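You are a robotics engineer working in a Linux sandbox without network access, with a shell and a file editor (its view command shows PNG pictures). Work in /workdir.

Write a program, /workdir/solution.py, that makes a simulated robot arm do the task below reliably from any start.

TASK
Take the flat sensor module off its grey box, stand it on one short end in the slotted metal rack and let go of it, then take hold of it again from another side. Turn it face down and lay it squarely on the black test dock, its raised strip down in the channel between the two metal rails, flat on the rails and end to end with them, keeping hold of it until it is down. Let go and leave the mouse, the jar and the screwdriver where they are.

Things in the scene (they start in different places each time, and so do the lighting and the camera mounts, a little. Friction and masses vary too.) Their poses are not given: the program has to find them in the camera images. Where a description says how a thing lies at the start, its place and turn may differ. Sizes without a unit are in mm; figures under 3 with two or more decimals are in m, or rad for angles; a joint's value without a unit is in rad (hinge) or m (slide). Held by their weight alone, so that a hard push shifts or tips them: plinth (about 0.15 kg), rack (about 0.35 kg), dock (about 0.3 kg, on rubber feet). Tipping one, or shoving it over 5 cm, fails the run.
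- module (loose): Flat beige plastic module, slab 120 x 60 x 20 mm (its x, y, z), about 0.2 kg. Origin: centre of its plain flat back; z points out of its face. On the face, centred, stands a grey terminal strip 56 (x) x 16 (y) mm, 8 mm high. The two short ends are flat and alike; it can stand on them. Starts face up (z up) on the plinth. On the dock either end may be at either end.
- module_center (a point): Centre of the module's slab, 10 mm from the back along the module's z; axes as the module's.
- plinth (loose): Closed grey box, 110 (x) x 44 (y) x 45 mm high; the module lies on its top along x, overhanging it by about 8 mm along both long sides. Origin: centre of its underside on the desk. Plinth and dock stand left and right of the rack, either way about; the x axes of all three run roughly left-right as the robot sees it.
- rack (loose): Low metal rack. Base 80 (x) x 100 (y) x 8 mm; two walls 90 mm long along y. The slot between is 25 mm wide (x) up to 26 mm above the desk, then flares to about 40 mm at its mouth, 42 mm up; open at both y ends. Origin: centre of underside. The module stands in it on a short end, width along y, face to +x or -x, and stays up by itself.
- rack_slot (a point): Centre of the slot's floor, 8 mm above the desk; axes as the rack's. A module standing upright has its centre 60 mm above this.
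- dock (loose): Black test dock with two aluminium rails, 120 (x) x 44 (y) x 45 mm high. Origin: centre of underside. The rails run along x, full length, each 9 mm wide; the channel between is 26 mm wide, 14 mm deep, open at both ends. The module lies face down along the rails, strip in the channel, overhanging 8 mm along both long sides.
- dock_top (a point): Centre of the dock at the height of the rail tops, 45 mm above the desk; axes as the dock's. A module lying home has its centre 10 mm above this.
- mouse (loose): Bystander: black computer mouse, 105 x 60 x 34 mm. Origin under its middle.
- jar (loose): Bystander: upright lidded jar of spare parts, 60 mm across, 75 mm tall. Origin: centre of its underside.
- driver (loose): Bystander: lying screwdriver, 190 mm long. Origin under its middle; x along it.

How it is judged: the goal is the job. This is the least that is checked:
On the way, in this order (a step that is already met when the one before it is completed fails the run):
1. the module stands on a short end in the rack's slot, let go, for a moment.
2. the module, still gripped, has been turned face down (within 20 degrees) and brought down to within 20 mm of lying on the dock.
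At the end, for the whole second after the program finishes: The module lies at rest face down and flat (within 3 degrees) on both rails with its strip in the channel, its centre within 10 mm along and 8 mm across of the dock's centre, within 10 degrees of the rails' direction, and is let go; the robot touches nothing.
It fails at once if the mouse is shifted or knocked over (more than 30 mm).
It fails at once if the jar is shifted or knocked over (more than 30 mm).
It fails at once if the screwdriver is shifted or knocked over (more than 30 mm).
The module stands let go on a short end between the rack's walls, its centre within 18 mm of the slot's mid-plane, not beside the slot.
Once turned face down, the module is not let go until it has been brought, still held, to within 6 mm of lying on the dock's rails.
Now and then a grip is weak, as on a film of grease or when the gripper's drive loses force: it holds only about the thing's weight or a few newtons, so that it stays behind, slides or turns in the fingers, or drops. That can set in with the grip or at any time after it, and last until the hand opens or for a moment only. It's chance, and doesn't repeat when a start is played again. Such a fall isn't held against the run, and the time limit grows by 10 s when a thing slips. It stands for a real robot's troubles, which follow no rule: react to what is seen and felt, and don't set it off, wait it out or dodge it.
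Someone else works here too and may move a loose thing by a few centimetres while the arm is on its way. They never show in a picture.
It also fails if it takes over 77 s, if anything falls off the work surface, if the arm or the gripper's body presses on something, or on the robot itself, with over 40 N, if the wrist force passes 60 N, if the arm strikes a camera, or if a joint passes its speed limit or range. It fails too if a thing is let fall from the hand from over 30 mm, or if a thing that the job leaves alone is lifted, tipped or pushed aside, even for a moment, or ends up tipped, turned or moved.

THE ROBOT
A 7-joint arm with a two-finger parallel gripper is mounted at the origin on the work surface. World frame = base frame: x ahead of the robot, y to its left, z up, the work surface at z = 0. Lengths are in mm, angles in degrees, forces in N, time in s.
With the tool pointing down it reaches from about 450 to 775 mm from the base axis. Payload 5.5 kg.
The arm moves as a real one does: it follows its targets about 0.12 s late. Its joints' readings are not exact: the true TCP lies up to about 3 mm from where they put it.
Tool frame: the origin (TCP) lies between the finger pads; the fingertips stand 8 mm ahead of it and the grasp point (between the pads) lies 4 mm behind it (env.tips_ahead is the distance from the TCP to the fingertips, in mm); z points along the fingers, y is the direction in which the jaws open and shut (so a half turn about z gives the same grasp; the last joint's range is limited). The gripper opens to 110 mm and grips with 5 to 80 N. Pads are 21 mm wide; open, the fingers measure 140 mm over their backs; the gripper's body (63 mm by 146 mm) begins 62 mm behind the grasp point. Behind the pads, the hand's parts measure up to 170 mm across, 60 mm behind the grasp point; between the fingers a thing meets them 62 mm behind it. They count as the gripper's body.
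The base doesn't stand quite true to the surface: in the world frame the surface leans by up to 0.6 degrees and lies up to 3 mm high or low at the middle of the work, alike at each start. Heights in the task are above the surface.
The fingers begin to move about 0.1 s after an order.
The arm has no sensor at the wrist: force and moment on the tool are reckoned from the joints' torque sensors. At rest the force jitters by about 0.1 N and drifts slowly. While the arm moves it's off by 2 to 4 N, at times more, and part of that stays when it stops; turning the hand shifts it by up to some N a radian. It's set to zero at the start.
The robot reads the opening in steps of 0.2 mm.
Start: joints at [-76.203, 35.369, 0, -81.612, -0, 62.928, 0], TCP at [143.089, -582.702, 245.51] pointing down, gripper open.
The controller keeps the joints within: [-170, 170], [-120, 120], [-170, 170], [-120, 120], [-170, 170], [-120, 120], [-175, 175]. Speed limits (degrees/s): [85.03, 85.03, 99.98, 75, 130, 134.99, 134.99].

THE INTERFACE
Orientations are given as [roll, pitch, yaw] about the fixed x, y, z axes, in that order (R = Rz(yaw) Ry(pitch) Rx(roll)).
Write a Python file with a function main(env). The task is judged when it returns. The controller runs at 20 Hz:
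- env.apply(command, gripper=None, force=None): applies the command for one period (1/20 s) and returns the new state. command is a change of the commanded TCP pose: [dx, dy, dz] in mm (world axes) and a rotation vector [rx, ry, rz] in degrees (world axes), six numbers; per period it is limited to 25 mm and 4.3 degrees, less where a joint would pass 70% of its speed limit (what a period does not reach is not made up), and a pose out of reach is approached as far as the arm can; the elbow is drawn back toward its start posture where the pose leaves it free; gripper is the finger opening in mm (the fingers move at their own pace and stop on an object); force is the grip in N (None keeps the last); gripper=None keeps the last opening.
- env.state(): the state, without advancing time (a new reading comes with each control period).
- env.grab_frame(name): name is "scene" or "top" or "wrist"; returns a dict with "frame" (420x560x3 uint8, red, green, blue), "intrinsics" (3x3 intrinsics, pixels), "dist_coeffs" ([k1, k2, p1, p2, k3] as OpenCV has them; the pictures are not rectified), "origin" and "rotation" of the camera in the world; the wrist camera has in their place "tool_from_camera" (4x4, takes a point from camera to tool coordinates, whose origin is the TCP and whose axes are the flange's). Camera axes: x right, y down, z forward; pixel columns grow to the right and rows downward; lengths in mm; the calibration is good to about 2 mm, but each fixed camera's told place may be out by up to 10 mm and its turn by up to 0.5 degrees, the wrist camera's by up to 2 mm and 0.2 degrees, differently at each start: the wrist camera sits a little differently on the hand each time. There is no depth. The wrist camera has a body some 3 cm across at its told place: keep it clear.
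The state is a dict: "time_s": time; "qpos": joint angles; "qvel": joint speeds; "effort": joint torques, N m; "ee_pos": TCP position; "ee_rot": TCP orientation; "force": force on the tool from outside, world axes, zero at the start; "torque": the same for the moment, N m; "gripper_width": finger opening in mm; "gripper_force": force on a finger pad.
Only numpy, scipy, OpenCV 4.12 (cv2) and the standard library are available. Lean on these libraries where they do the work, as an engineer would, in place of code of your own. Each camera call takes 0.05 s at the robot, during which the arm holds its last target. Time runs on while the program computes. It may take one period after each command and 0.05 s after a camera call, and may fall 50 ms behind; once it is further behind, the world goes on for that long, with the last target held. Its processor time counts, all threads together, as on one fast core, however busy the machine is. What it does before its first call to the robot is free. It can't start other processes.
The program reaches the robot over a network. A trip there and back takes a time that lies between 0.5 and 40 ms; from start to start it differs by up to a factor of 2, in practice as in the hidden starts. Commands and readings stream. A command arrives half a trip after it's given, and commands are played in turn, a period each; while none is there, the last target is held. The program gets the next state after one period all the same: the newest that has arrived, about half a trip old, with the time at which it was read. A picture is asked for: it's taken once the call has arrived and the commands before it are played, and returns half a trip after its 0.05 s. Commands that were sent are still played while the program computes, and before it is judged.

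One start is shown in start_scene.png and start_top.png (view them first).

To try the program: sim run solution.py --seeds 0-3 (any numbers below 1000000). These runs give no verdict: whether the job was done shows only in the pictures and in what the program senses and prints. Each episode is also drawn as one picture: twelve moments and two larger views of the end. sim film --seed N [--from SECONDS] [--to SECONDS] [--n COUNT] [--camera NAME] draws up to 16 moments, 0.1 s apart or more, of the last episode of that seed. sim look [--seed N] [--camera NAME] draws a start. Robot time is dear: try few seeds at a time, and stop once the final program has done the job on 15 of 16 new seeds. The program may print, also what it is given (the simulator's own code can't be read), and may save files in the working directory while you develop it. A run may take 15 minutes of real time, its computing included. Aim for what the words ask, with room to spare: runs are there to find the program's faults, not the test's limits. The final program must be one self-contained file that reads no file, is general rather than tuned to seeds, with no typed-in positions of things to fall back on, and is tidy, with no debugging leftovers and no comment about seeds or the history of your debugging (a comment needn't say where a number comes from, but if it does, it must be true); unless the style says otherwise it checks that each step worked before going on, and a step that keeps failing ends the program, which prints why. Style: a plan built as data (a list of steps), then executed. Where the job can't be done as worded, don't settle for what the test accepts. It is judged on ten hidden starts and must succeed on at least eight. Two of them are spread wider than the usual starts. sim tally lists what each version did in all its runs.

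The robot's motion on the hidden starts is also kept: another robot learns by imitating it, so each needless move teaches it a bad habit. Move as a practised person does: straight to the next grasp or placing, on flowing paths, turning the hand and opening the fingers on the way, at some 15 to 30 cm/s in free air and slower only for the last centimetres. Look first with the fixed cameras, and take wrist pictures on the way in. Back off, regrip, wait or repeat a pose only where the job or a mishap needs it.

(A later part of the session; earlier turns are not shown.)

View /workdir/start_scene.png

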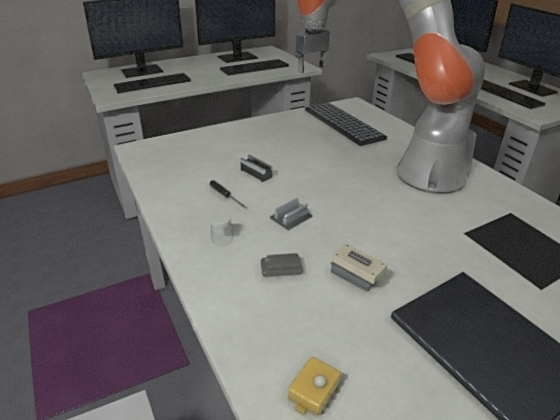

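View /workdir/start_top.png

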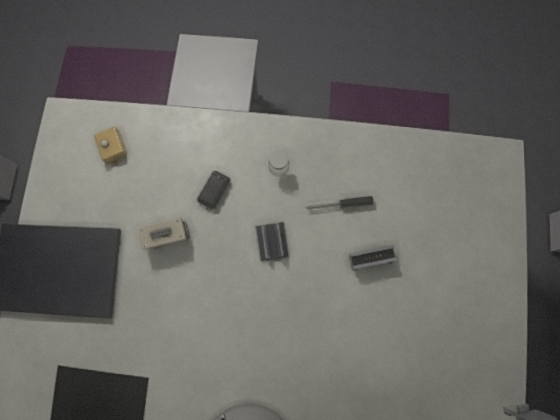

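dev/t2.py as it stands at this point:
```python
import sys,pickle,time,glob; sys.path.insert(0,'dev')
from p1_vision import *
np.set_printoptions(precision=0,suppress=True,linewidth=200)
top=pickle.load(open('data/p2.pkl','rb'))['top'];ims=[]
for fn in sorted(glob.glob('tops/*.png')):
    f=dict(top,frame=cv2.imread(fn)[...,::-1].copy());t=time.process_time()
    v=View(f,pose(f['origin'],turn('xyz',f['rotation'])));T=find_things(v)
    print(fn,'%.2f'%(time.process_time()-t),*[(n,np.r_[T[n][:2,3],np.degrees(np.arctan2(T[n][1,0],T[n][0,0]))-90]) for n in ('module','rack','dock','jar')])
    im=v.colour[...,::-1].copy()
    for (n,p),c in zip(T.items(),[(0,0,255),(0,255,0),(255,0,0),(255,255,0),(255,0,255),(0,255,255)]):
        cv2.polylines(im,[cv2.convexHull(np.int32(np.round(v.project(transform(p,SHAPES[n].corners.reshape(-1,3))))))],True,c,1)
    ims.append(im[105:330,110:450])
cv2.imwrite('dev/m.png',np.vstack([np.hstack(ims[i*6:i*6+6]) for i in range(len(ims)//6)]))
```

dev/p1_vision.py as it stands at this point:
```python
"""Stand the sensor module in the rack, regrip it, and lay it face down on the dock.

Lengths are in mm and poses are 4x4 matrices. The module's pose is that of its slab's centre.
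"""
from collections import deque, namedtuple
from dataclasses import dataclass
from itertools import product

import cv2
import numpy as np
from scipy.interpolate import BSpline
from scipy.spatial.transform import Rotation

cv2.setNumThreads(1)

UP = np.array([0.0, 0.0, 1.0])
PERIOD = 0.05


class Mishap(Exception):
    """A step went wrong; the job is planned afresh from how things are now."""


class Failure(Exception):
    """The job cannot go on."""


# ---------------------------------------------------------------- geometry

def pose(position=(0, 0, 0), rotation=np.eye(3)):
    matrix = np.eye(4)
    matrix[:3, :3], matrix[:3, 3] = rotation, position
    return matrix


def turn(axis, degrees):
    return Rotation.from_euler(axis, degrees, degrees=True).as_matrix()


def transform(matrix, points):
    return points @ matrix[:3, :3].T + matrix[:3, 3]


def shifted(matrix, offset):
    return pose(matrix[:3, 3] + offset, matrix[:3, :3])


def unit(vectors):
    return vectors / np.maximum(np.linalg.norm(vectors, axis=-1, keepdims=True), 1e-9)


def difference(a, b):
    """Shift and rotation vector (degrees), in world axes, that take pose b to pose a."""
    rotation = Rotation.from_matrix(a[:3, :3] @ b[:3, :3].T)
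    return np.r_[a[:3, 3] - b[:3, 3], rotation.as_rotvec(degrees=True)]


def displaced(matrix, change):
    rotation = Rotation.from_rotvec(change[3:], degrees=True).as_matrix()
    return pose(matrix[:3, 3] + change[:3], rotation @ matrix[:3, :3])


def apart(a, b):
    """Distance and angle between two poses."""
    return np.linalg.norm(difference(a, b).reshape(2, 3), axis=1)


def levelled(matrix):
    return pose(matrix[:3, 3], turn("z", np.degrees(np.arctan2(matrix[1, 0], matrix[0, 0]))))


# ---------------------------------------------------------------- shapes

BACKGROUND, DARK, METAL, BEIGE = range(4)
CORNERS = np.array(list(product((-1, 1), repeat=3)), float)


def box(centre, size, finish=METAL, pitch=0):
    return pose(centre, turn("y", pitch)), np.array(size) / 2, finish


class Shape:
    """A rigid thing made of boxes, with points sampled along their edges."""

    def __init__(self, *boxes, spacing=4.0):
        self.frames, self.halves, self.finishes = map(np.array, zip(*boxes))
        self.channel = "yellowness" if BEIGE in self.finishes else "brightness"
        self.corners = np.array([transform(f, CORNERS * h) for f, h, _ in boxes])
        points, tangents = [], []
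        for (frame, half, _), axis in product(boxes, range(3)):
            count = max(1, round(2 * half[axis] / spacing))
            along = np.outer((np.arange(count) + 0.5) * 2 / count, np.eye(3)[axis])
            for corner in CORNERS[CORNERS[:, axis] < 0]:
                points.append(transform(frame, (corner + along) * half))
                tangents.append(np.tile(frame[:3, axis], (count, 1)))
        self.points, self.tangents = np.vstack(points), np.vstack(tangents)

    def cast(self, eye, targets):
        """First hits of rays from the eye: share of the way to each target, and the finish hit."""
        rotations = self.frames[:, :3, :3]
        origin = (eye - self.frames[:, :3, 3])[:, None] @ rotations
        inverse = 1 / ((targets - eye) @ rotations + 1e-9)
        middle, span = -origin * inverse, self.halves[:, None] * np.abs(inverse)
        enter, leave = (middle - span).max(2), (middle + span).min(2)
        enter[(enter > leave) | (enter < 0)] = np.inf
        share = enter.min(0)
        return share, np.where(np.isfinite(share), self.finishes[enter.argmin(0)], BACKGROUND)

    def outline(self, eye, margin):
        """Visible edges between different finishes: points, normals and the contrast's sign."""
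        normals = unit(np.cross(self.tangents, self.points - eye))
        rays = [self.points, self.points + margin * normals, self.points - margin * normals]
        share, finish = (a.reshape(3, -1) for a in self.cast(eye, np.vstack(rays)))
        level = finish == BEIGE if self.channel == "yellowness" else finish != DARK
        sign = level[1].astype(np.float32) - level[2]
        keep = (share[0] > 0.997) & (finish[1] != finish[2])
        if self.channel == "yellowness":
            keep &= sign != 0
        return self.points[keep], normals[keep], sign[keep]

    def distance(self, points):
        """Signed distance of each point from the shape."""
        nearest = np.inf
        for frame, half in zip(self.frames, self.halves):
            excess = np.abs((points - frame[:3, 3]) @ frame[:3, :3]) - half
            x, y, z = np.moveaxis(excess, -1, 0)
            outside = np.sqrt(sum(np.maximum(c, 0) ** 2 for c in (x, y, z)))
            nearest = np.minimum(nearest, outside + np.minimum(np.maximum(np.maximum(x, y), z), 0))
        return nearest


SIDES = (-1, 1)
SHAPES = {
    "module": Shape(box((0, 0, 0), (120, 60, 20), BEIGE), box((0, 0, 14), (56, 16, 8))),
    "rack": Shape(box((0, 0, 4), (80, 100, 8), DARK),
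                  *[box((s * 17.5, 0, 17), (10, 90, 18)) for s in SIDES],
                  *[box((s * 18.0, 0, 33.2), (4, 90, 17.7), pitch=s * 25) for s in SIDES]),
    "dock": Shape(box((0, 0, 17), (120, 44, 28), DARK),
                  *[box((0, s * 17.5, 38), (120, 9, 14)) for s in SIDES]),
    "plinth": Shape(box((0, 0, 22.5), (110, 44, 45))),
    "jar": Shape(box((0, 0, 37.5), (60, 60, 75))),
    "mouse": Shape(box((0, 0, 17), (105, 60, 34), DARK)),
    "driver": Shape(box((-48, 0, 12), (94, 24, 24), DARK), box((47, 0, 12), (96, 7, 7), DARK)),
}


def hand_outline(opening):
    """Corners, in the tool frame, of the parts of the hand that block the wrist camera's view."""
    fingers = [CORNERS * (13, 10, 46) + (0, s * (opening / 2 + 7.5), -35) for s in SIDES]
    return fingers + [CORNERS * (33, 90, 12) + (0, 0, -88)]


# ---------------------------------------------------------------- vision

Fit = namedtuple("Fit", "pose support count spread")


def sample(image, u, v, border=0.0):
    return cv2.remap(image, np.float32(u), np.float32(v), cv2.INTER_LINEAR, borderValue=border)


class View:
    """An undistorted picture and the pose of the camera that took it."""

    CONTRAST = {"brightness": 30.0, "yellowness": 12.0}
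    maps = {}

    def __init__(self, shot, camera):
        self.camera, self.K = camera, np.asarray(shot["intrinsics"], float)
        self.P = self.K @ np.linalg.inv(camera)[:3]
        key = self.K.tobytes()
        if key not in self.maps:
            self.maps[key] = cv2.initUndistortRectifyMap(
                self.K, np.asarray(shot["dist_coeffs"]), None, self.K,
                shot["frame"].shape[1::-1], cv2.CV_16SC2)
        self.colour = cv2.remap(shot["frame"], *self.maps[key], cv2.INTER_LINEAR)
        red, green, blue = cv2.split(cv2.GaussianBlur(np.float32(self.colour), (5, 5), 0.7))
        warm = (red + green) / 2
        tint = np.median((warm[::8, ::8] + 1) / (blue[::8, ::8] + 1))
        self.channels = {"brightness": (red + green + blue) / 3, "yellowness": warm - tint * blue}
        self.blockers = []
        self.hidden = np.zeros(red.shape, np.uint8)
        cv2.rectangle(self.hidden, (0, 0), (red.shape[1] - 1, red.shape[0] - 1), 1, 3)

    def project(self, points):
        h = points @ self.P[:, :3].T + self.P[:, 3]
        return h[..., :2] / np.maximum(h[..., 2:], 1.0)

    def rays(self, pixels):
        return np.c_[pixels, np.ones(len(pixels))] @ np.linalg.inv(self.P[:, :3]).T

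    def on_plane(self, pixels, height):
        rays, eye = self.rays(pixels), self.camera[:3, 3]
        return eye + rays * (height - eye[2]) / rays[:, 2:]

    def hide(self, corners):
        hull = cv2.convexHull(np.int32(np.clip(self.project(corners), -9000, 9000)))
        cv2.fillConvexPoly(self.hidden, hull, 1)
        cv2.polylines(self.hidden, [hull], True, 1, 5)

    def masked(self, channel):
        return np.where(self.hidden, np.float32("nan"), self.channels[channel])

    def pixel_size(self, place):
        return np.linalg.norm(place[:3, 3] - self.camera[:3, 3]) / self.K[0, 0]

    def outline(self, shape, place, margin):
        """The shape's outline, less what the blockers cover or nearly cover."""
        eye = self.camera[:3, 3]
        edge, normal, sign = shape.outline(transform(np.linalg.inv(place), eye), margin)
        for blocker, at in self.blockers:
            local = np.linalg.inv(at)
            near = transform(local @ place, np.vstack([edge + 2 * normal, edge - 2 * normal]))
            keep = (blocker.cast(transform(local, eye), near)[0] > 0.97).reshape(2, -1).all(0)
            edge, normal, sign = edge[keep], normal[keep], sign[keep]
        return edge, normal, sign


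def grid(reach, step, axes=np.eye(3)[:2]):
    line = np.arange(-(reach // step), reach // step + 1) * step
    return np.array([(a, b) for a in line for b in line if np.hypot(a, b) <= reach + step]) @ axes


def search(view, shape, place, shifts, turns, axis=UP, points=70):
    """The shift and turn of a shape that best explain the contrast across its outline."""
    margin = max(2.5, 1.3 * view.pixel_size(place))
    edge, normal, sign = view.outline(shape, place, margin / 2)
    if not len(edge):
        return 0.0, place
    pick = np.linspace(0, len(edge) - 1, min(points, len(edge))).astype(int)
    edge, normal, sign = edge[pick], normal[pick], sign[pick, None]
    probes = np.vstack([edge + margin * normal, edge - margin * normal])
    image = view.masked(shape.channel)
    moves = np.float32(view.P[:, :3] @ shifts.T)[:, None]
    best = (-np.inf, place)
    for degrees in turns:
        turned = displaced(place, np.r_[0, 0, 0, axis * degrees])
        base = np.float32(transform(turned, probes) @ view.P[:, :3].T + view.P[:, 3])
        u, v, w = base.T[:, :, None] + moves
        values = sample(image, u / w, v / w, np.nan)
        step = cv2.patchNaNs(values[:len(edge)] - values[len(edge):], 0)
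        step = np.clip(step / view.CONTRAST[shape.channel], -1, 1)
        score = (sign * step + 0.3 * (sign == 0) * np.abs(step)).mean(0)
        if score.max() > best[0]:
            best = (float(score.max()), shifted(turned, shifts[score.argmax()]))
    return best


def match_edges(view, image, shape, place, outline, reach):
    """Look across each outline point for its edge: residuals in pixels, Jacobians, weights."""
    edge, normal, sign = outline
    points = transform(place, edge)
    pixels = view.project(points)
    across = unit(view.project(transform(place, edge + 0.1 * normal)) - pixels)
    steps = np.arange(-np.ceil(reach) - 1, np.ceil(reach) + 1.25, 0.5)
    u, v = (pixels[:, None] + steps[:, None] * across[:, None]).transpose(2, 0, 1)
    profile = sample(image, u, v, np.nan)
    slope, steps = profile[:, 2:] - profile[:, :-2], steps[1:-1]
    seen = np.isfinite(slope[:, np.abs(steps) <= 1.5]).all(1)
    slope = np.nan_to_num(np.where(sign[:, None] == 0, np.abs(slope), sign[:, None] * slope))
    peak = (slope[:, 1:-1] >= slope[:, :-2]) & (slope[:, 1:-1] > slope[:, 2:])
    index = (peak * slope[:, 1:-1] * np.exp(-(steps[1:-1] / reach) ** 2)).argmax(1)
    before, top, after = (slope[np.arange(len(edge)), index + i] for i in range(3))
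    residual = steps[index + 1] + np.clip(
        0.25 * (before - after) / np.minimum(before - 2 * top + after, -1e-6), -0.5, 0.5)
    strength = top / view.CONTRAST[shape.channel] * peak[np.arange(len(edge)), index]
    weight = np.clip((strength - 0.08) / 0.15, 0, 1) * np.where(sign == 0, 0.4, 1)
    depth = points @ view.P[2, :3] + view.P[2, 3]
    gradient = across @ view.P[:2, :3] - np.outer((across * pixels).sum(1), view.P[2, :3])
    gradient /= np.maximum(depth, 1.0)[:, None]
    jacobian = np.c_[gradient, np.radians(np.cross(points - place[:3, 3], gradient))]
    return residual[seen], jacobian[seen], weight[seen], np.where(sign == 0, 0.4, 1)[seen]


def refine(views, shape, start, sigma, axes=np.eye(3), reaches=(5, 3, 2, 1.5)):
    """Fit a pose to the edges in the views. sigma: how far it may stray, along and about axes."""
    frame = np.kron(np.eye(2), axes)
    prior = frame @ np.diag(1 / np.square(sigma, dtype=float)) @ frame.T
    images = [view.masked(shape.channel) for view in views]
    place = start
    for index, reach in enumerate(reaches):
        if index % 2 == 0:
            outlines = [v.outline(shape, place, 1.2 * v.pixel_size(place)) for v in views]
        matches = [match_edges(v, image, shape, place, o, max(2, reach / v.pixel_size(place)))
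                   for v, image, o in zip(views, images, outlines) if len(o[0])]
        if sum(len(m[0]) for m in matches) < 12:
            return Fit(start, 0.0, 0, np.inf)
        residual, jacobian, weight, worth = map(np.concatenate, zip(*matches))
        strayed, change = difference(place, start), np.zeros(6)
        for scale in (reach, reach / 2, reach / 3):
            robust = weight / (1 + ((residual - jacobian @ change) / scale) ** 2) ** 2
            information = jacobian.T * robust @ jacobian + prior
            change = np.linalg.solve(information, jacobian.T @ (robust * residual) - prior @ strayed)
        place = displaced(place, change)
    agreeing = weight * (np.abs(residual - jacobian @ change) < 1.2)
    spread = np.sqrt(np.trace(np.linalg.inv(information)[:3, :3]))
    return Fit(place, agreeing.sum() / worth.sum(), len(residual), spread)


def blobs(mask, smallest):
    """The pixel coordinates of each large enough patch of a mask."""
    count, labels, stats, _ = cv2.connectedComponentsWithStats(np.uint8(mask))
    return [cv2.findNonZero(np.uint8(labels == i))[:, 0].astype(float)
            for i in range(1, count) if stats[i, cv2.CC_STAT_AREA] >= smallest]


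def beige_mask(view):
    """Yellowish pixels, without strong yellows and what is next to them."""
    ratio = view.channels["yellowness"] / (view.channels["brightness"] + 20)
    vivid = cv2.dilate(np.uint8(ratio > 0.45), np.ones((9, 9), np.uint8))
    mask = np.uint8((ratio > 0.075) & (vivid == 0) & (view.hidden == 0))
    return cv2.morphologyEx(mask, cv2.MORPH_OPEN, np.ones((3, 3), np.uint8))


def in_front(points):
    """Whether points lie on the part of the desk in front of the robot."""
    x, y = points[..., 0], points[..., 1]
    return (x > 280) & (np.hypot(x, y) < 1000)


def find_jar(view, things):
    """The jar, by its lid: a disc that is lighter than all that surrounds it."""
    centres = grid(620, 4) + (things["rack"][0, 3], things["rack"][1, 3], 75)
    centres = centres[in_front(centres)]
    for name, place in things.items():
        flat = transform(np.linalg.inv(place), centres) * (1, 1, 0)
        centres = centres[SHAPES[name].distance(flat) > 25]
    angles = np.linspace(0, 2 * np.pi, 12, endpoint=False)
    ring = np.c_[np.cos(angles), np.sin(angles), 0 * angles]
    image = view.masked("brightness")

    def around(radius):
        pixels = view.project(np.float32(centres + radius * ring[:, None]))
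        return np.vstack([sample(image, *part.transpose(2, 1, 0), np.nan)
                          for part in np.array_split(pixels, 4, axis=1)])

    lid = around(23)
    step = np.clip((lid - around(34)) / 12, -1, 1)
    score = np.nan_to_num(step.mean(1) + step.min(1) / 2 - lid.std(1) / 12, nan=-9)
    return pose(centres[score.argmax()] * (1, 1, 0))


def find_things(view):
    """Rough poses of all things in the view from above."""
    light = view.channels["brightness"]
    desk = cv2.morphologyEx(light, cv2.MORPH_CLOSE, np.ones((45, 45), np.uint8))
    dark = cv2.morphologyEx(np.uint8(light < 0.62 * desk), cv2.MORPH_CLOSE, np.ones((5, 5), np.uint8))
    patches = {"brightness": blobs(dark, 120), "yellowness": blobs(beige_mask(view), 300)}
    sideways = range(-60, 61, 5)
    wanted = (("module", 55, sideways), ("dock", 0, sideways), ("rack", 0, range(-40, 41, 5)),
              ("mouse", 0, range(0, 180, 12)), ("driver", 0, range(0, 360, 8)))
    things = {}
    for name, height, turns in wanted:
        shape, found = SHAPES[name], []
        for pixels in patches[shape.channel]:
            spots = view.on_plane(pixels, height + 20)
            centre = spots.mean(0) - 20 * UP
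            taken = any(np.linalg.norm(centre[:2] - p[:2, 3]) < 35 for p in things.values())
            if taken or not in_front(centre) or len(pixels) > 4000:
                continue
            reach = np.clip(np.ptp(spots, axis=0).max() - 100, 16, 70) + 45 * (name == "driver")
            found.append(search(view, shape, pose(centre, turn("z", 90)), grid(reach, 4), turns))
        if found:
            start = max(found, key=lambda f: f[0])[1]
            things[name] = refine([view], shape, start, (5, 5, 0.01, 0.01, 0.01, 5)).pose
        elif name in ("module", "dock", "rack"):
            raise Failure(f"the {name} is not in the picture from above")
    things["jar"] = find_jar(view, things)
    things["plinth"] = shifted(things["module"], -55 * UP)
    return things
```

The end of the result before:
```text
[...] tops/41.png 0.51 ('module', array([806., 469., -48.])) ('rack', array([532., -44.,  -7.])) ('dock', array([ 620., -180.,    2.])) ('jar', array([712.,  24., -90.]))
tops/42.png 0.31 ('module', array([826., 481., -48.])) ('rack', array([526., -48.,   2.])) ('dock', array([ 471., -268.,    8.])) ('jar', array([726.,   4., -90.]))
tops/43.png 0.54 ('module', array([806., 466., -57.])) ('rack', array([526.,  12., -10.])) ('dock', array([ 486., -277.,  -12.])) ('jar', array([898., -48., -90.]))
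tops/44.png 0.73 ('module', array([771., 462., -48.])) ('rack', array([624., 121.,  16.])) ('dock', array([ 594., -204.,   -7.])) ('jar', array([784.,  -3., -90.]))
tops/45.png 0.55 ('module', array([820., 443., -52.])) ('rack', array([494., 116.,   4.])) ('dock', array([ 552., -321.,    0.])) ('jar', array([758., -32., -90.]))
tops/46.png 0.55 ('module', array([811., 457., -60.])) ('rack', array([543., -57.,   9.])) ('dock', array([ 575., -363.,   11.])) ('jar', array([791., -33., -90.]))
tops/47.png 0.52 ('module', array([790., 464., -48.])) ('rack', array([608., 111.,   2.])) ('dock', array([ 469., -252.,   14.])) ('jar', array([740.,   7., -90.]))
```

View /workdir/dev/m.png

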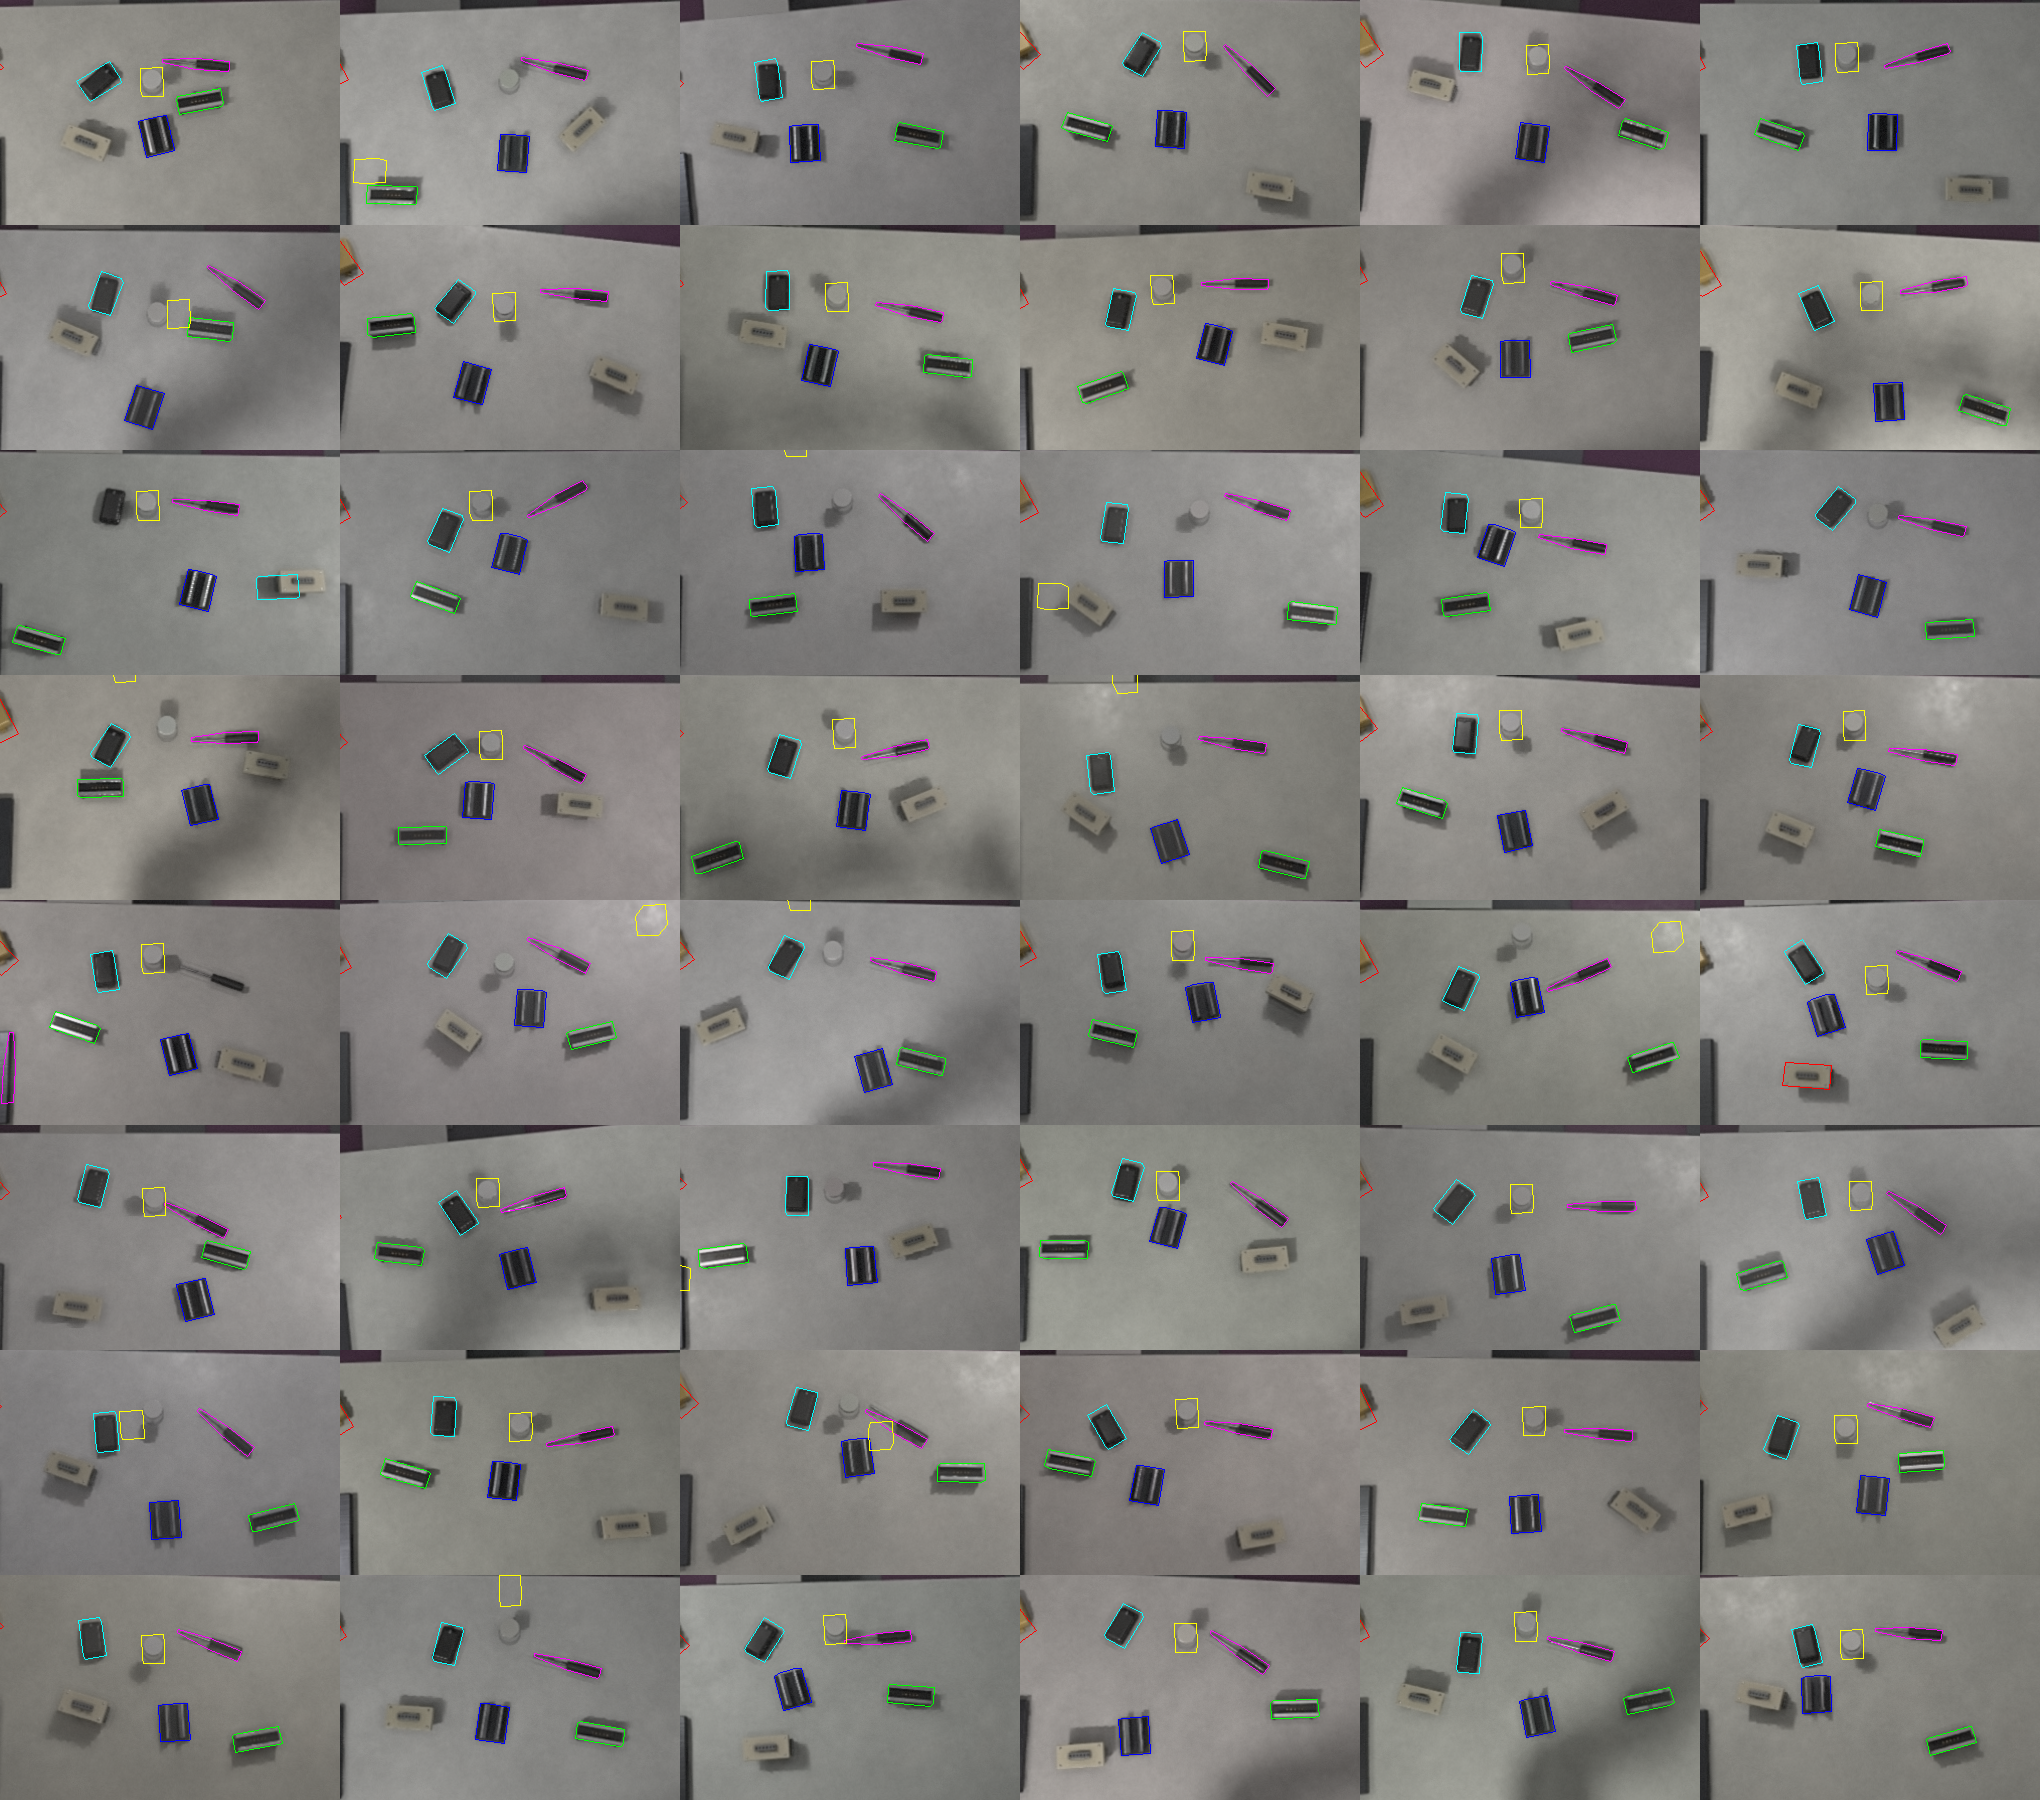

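```bash
cd /workdir; cat > dev/t3.py <<'E'
import sys,pickle,time,glob; sys.path.insert(0,'dev')
from p1_vision import *
np.set_printoptions(precision=2,suppress=True,linewidth=200)
top=pickle.load(open('data/p2.pkl','rb'))['top'];ims=[]
for fn in sorted(glob.glob('tops/*.png')):
    f=dict(top,frame=cv2.imread(fn)[...,::-1].copy())
    v=View(f,pose(f['origin'],turn('xyz',f['rotation'])))
    r=v.channels["yellowness"] / (v.channels["brightness"] + 20)
    m=cv2.morphologyEx(np.uint8(r>.075),cv2.MORPH_OPEN,np.ones((3,3),np.uint8))
    print(fn,[(len(b),round(float(np.median(r[b[:,1].astype(int),b[:,0].astype(int)])),2)) for b in blobs(m,150)])
J={0:(704,8),1:(740,-35),6:(680,-5),14:(790,0),15:(765,-50),17:(755,-10),18:(815,0),21:(790,-10),25:(700,-15),26:(740,-10),28:(815,80),32:(770,10),36:(750,10),38:(770,-50),43:(770,-45),10:(817,3)}
for k,c in J.items():
    f=dict(top,frame=cv2.imread('tops/%02d.png'%k)[...,::-1].copy())
    v=View(f,pose(f['origin'],turn('xyz',f['rotation'])));u,w=v.project(np.array([*c,75.])).astype(int)
    ims.append(cv2.resize(cv2.convertScaleAbs(v.colour[w-30:w+30,u-30:u+30,::-1],alpha=2,beta=-140),None,fx=5,fy=5,interpolation=cv2.INTER_CUBIC))
cv2.imwrite('dev/m.png',np.vstack([np.hstack(ims[i*4:i*4+4]) for i in range(4)]))
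E
python3 dev/t3.py
```

View /workdir/dev/m.png

```text
tops/00.png [(1115, 0.34), (210, 0.08)]
tops/01.png [(1067, 0.34), (668, 0.1)]
tops/02.png [(1070, 0.31), (632, 0.09)]
tops/03.png [(1007, 0.23), (450, 0.08)]
tops/04.png [(1655, 0.24), (1021, 0.33), (591, 0.09)]
tops/05.png [(1075, 0.33), (604, 0.09)]
tops/06.png [(1095, 0.31), (645, 0.09)]
tops/07.png [(1031, 0.31), (583, 0.09)]
tops/08.png [(1908, 0.21), (4027, 0.22), (1131, 0.32), (177, 0.08)]
tops/09.png [(1067, 0.33)]
tops/10.png [(1084, 0.3)]
tops/11.png [(1034, 0.33), (461, 0.08)]
tops/12.png [(1127, 0.32), (266, 0.08)]
tops/13.png [(1012, 0.28), (605, 0.09)]
tops/14.png [(1942, 0.2), (4118, 0.21), (1091, 0.31), (722, 0.09)]
tops/15.png [(5416, 0.18), (1013, 0.28), (616, 0.09)]
tops/16.png [(1067, 0.32), (572, 0.09)]
tops/17.png [(1070, 0.29), (656, 0.09)]
tops/18.png [(1046, 0.3)]
tops/19.png [(1063, 0.28), (434, 0.08)]
tops/20.png [(1113, 0.32)]
tops/21.png [(1038, 0.24)]
tops/22.png [(1029, 0.27), (174, 0.08), (186, 0.08)]
tops/23.png [(1079, 0.31), (156, 0.08)]
tops/24.png [(1053, 0.26), (591, 0.09)]
tops/25.png [(1049, 0.29), (475, 0.08)]
tops/26.png [(2175, 0.22), (4252, 0.2), (1073, 0.32), (742, 0.1)]
tops/27.png [(1912, 0.2), (3783, 0.21), (1064, 0.32), (562, 0.09)]
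tops/28.png [(1059, 0.3)]
tops/29.png [(1013, 0.2), (789, 0.1)]
tops/30.png [(1084, 0.3), (698, 0.09)]
tops/31.png [(1095, 0.33), (693, 0.09)]
tops/32.png [(1092, 0.33), (761, 0.1)]
tops/33.png [(1114, 0.33)]
tops/34.png [(1026, 0.26), (431, 0.08)]
tops/35.png [(1066, 0.28), (612, 0.09)]
tops/36.png [(1113, 0.31), (665, 0.09)]
tops/37.png [(1071, 0.33), (158, 0.08)]
tops/38.png [(1058, 0.3)]
tops/39.png [(1060, 0.31), (486, 0.08)]
tops/40.png [(1028, 0.31), (150, 0.08)]
tops/41.png [(1093, 0.3)]
tops/42.png [(1108, 0.28)]
tops/43.png [(8128, 0.2), (1117, 0.34), (738, 0.1)]
tops/44.png [(1036, 0.21), (579, 0.09)]
tops/45.png [(1125, 0.34), (735, 0.09)]
tops/46.png [(1099, 0.32), (169, 0.08)]
tops/47.png [(3617, 0.19), (1637, 0.19), (1058, 0.3)]
```

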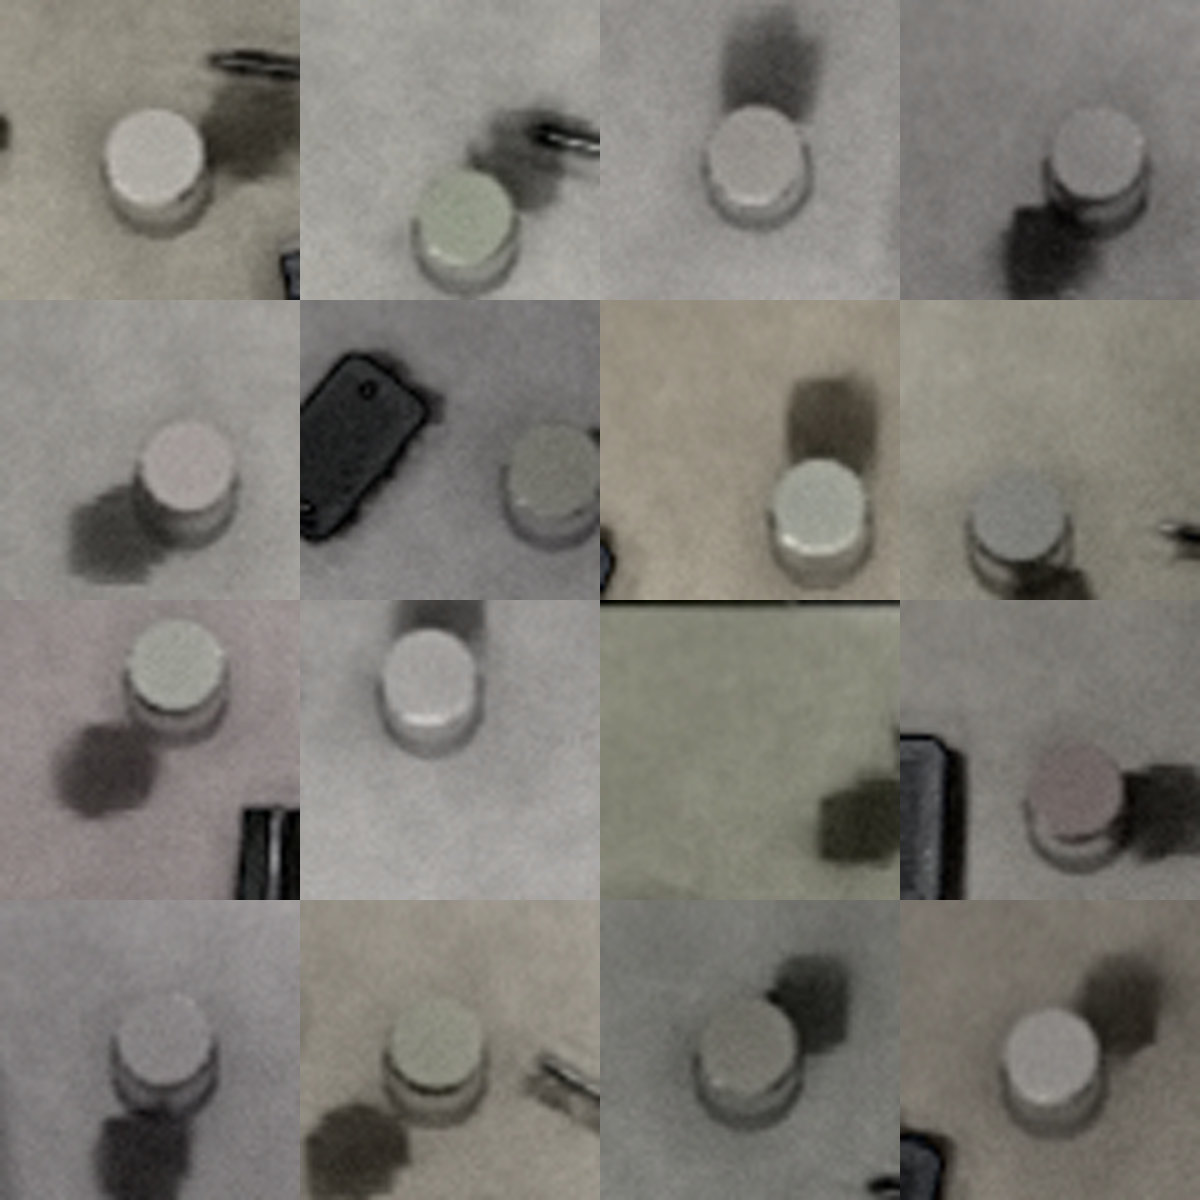

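```bash
cd /workdir; python3 - <<'E'
s=open('dev/p1_vision.py').read()
a=s.index('def beige_mask');b=s.index('def in_front')
s=s[:a]+'''def beige_patches(view, faintest, strongest, smallest):
    """Patches of pixels whose yellow tint lies between that of the desk and that of yellow things."""
    tint = cv2.blur(view.channels["yellowness"] / (view.channels["brightness"] + 20), (3, 3))
    mask = np.uint8((tint > faintest) & (view.hidden == 0))
    mask = cv2.morphologyEx(mask, cv2.MORPH_OPEN, np.ones((3, 3), np.uint8))
    return [patch for patch in blobs(mask, smallest)
            if np.percentile(tint[tuple(np.int32(patch.T[::-1]))], 80) < strongest]


'''+s[b:]
s=s.replace('blobs(beige_mask(view), 300)','beige_patches(view, 0.04, 0.18, 250)')
s=s.replace('''        tint = np.median((warm[::8, ::8] + 1) / (blue[::8, ::8] + 1))
''','''        desk = warm[::8, ::8] >= np.median(warm[::8, ::8])
        tint = np.median((warm[::8, ::8] / (blue[::8, ::8] + 0.1))[desk])
''')
a=s.index('def find_jar');b=s.index('def find_things')
s=s[:a]+'''def find_jar(view, things):
    """The jar, by its lid: a plain disc with a sharp round rim, seen in a plan of the lid's height."""
    cell, radius, height = 2.5, 26.5, 75.0
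    x, y = np.meshgrid(np.arange(300, 1000, cell), np.arange(-500, 500, cell))
    spots = np.dstack([x, y, np.full_like(x, height)])
    plan = sample(view.channels["brightness"], *view.project(spots).transpose(2, 0, 1))
    gx, gy = (cv2.Sobel(plan, cv2.CV_32F, *order) / 8 for order in ((1, 0), (0, 1)))
    energy = gx ** 2 + gy ** 2 + 2.0
    dx, dy = np.meshgrid(*[np.arange(-14, 15) * cell] * 2)
    distance, angle = np.hypot(dx, dy), 2 * np.arctan2(dy, dx)
    rim, lid = np.exp(-((distance - radius) / cell) ** 2), distance < radius - 2 * cell
    score = (cv2.filter2D((gx ** 2 - gy ** 2) / energy, -1, rim * np.cos(angle) / rim.sum())
             + cv2.filter2D(2 * gx * gy / energy, -1, rim * np.sin(angle) / rim.sum())
             - cv2.filter2D(1 - 2.0 / energy, -1, lid / lid.sum()) / 2)
    best = np.argsort(-score, axis=None)[:500]
    spots = spots.reshape(-1, 3)[best] * (1, 1, 0)
    free = np.all([np.linalg.norm(spots[:, :2] - p[:2, 3], axis=1) > 45 for p in things.values()], 0)
    return pose(spots[free.argmax()])


'''+s[b:]
s=s.replace('''            if taken or not in_front(centre) or len(pixels) > 4000:''','''            if taken or not in_front(centre) or np.ptp(spots, axis=0).max() > 330:''')
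s=s.replace('''            found.append(search(view, shape, pose(centre, turn("z", 90)), grid(reach, 4), turns))''','''            start = pose(centre, turn("z", 90))
            found.append(search(view, shape, start, grid(reach, 4), turns, points=50))''')
s=s.replace("+ 45 * (name == \"driver\")","+ 35 * (name == \"driver\")").replace("range(0, 360, 8)","range(0, 360, 10)")
s=s.replace('''            taken = any(np.linalg.norm(centre[:2] - p[:2, 3]) < 35 for p in things.values())''','''            taken = any(np.linalg.norm(centre[:2] - p[:2, 3]) < 35 for p in things.values())''')
open('dev/p1_vision.py','w').write(s)
E
OMP_NUM_THREADS=1 python3 dev/t2.py | cut -c1-60 | tr '\n' ' '
```

View /workdir/dev/m.png

```text
tops/00.png 0.21 ('module', array([539., 186., -23.])) ('rac tops/01.png 0.10 ('module', array([ 565., -230.,   41.])) (' tops/02.png 0.36 ('module', array([555., 267., -14.])) ('rac tops/03.png 0.25 ('module', array([ 413., -242.,  -11.])) (' tops/04.png 0.08 ('module', array([698., 227., -17.])) ('rac tops/05.png 0.18 ('module', array([ 404., -290.,   -3.])) (' tops/06.png 0.08 ('module', array([620., 220., -26.])) ('rac tops/07.png 0.16 ('module', array([ 506., -311.,  -26.])) (' tops/08.png 0.08 ('module', array([631., 193., -11.])) ('rac tops/09.png 0.27 ('module', array([ 612., -294.,  -11.])) (' tops/10.png 0.12 ('module', array([544., 159., -43.])) ('rac tops/11.png 0.15 ('module', array([480., 151., -24.])) ('rac tops/12.png 0.18 ('module', array([ 553., -388.,   -0.])) (' tops/13.png 0.18 ('module', array([ 486., -336.,   -8.])) (' tops/14.png 0.12 ('module', array([ 507., -177.,   -1.])) (' tops/15.png 0.08 ('module', array([512., 228., -37.])) ('rac tops/16.png 0.12 ('module', array([ 420., -162.,   11.])) (' tops/17.png 0.20 ('module', array([614., 256.,  -5.])) ('rac tops/18.png 0.15 ('module', array([ 669., -301.,  -14.])) (' tops/19.png 0.11 ('module', array([ 562., -221.,   -8.])) (' tops/20.png 0.08 ('module', array([ 563., -235.,   21.]))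 (' tops/21.png 0.12 ('module', array([553., 237., -35.])) ('rac tops/22.png 0.15 ('module', array([ 548., -234.,   29.])) (' tops/23.png 0.10 ('module', array([508., 174., -24.])) ('rac tops/24.png 0.21 ('module', array([ 471., -225.,  -16.])) (' tops/25.png 0.17 ('module', array([569., 101., -38.])) ('rac tops/26.png 0.16 ('module', array([586., 307.,  22.])) ('rac tops/27.png 0.12 ('module', array([ 662., -311.,  -30.])) (' tops/28.png 0.19 ('module', array([509., 165., -30.])) ('rac tops/29.png 0.17 ('module', array([452., 129.,  -5.])) ('rac tops/30.png 0.09 ('module', array([440., 206., -10.])) ('rac tops/31.png 0.17 ('module', array([ 445., -311.,    2.])) (' tops/32.png 0.19 ('module', array([ 600., -208.,   16.])) (' tops/33.png 0.10 ('module', array([ 549., -236.,    5.])) (' tops/34.png 0.08 ('module', array([430., 241.,   9.])) ('rac tops/35.png 0.08 ('module', array([ 375., -261.,   28.])) (' tops/36.png 0.14 ('module', array([606., 231., -21.])) ('rac tops/37.png 0.19 ('module', array([ 438., -333.,    4.])) (' tops/38.png 0.12 ('module', array([457., 232.,  25.])) ('rac tops/39.png 0.12 ('module', array([ 420., -217.,    8.])) (' tops/40.png 0.19 ('module', array([ 480., -311.,  -40.])) (' tops/41.png 0.10 ('module', array([493., 287.,  16.])) ('rac tops/42.png 0.12 ('module', array([571., 195., -19.])) ('rac tops/43.png 0.12 ('module', array([541., 228.,  -6.])) ('rac tops/44.png 0.27 ('module', array([460., 183.,   2.])) ('rac tops/45.png 0.12 ('module', array([442., 250.,   2.])) ('rac tops/46.png 0.12 ('module', array([592., 253., -15.])) ('rac tops/47.png 0.14 ('module', array([601., 254., -15.])) ('rac
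```

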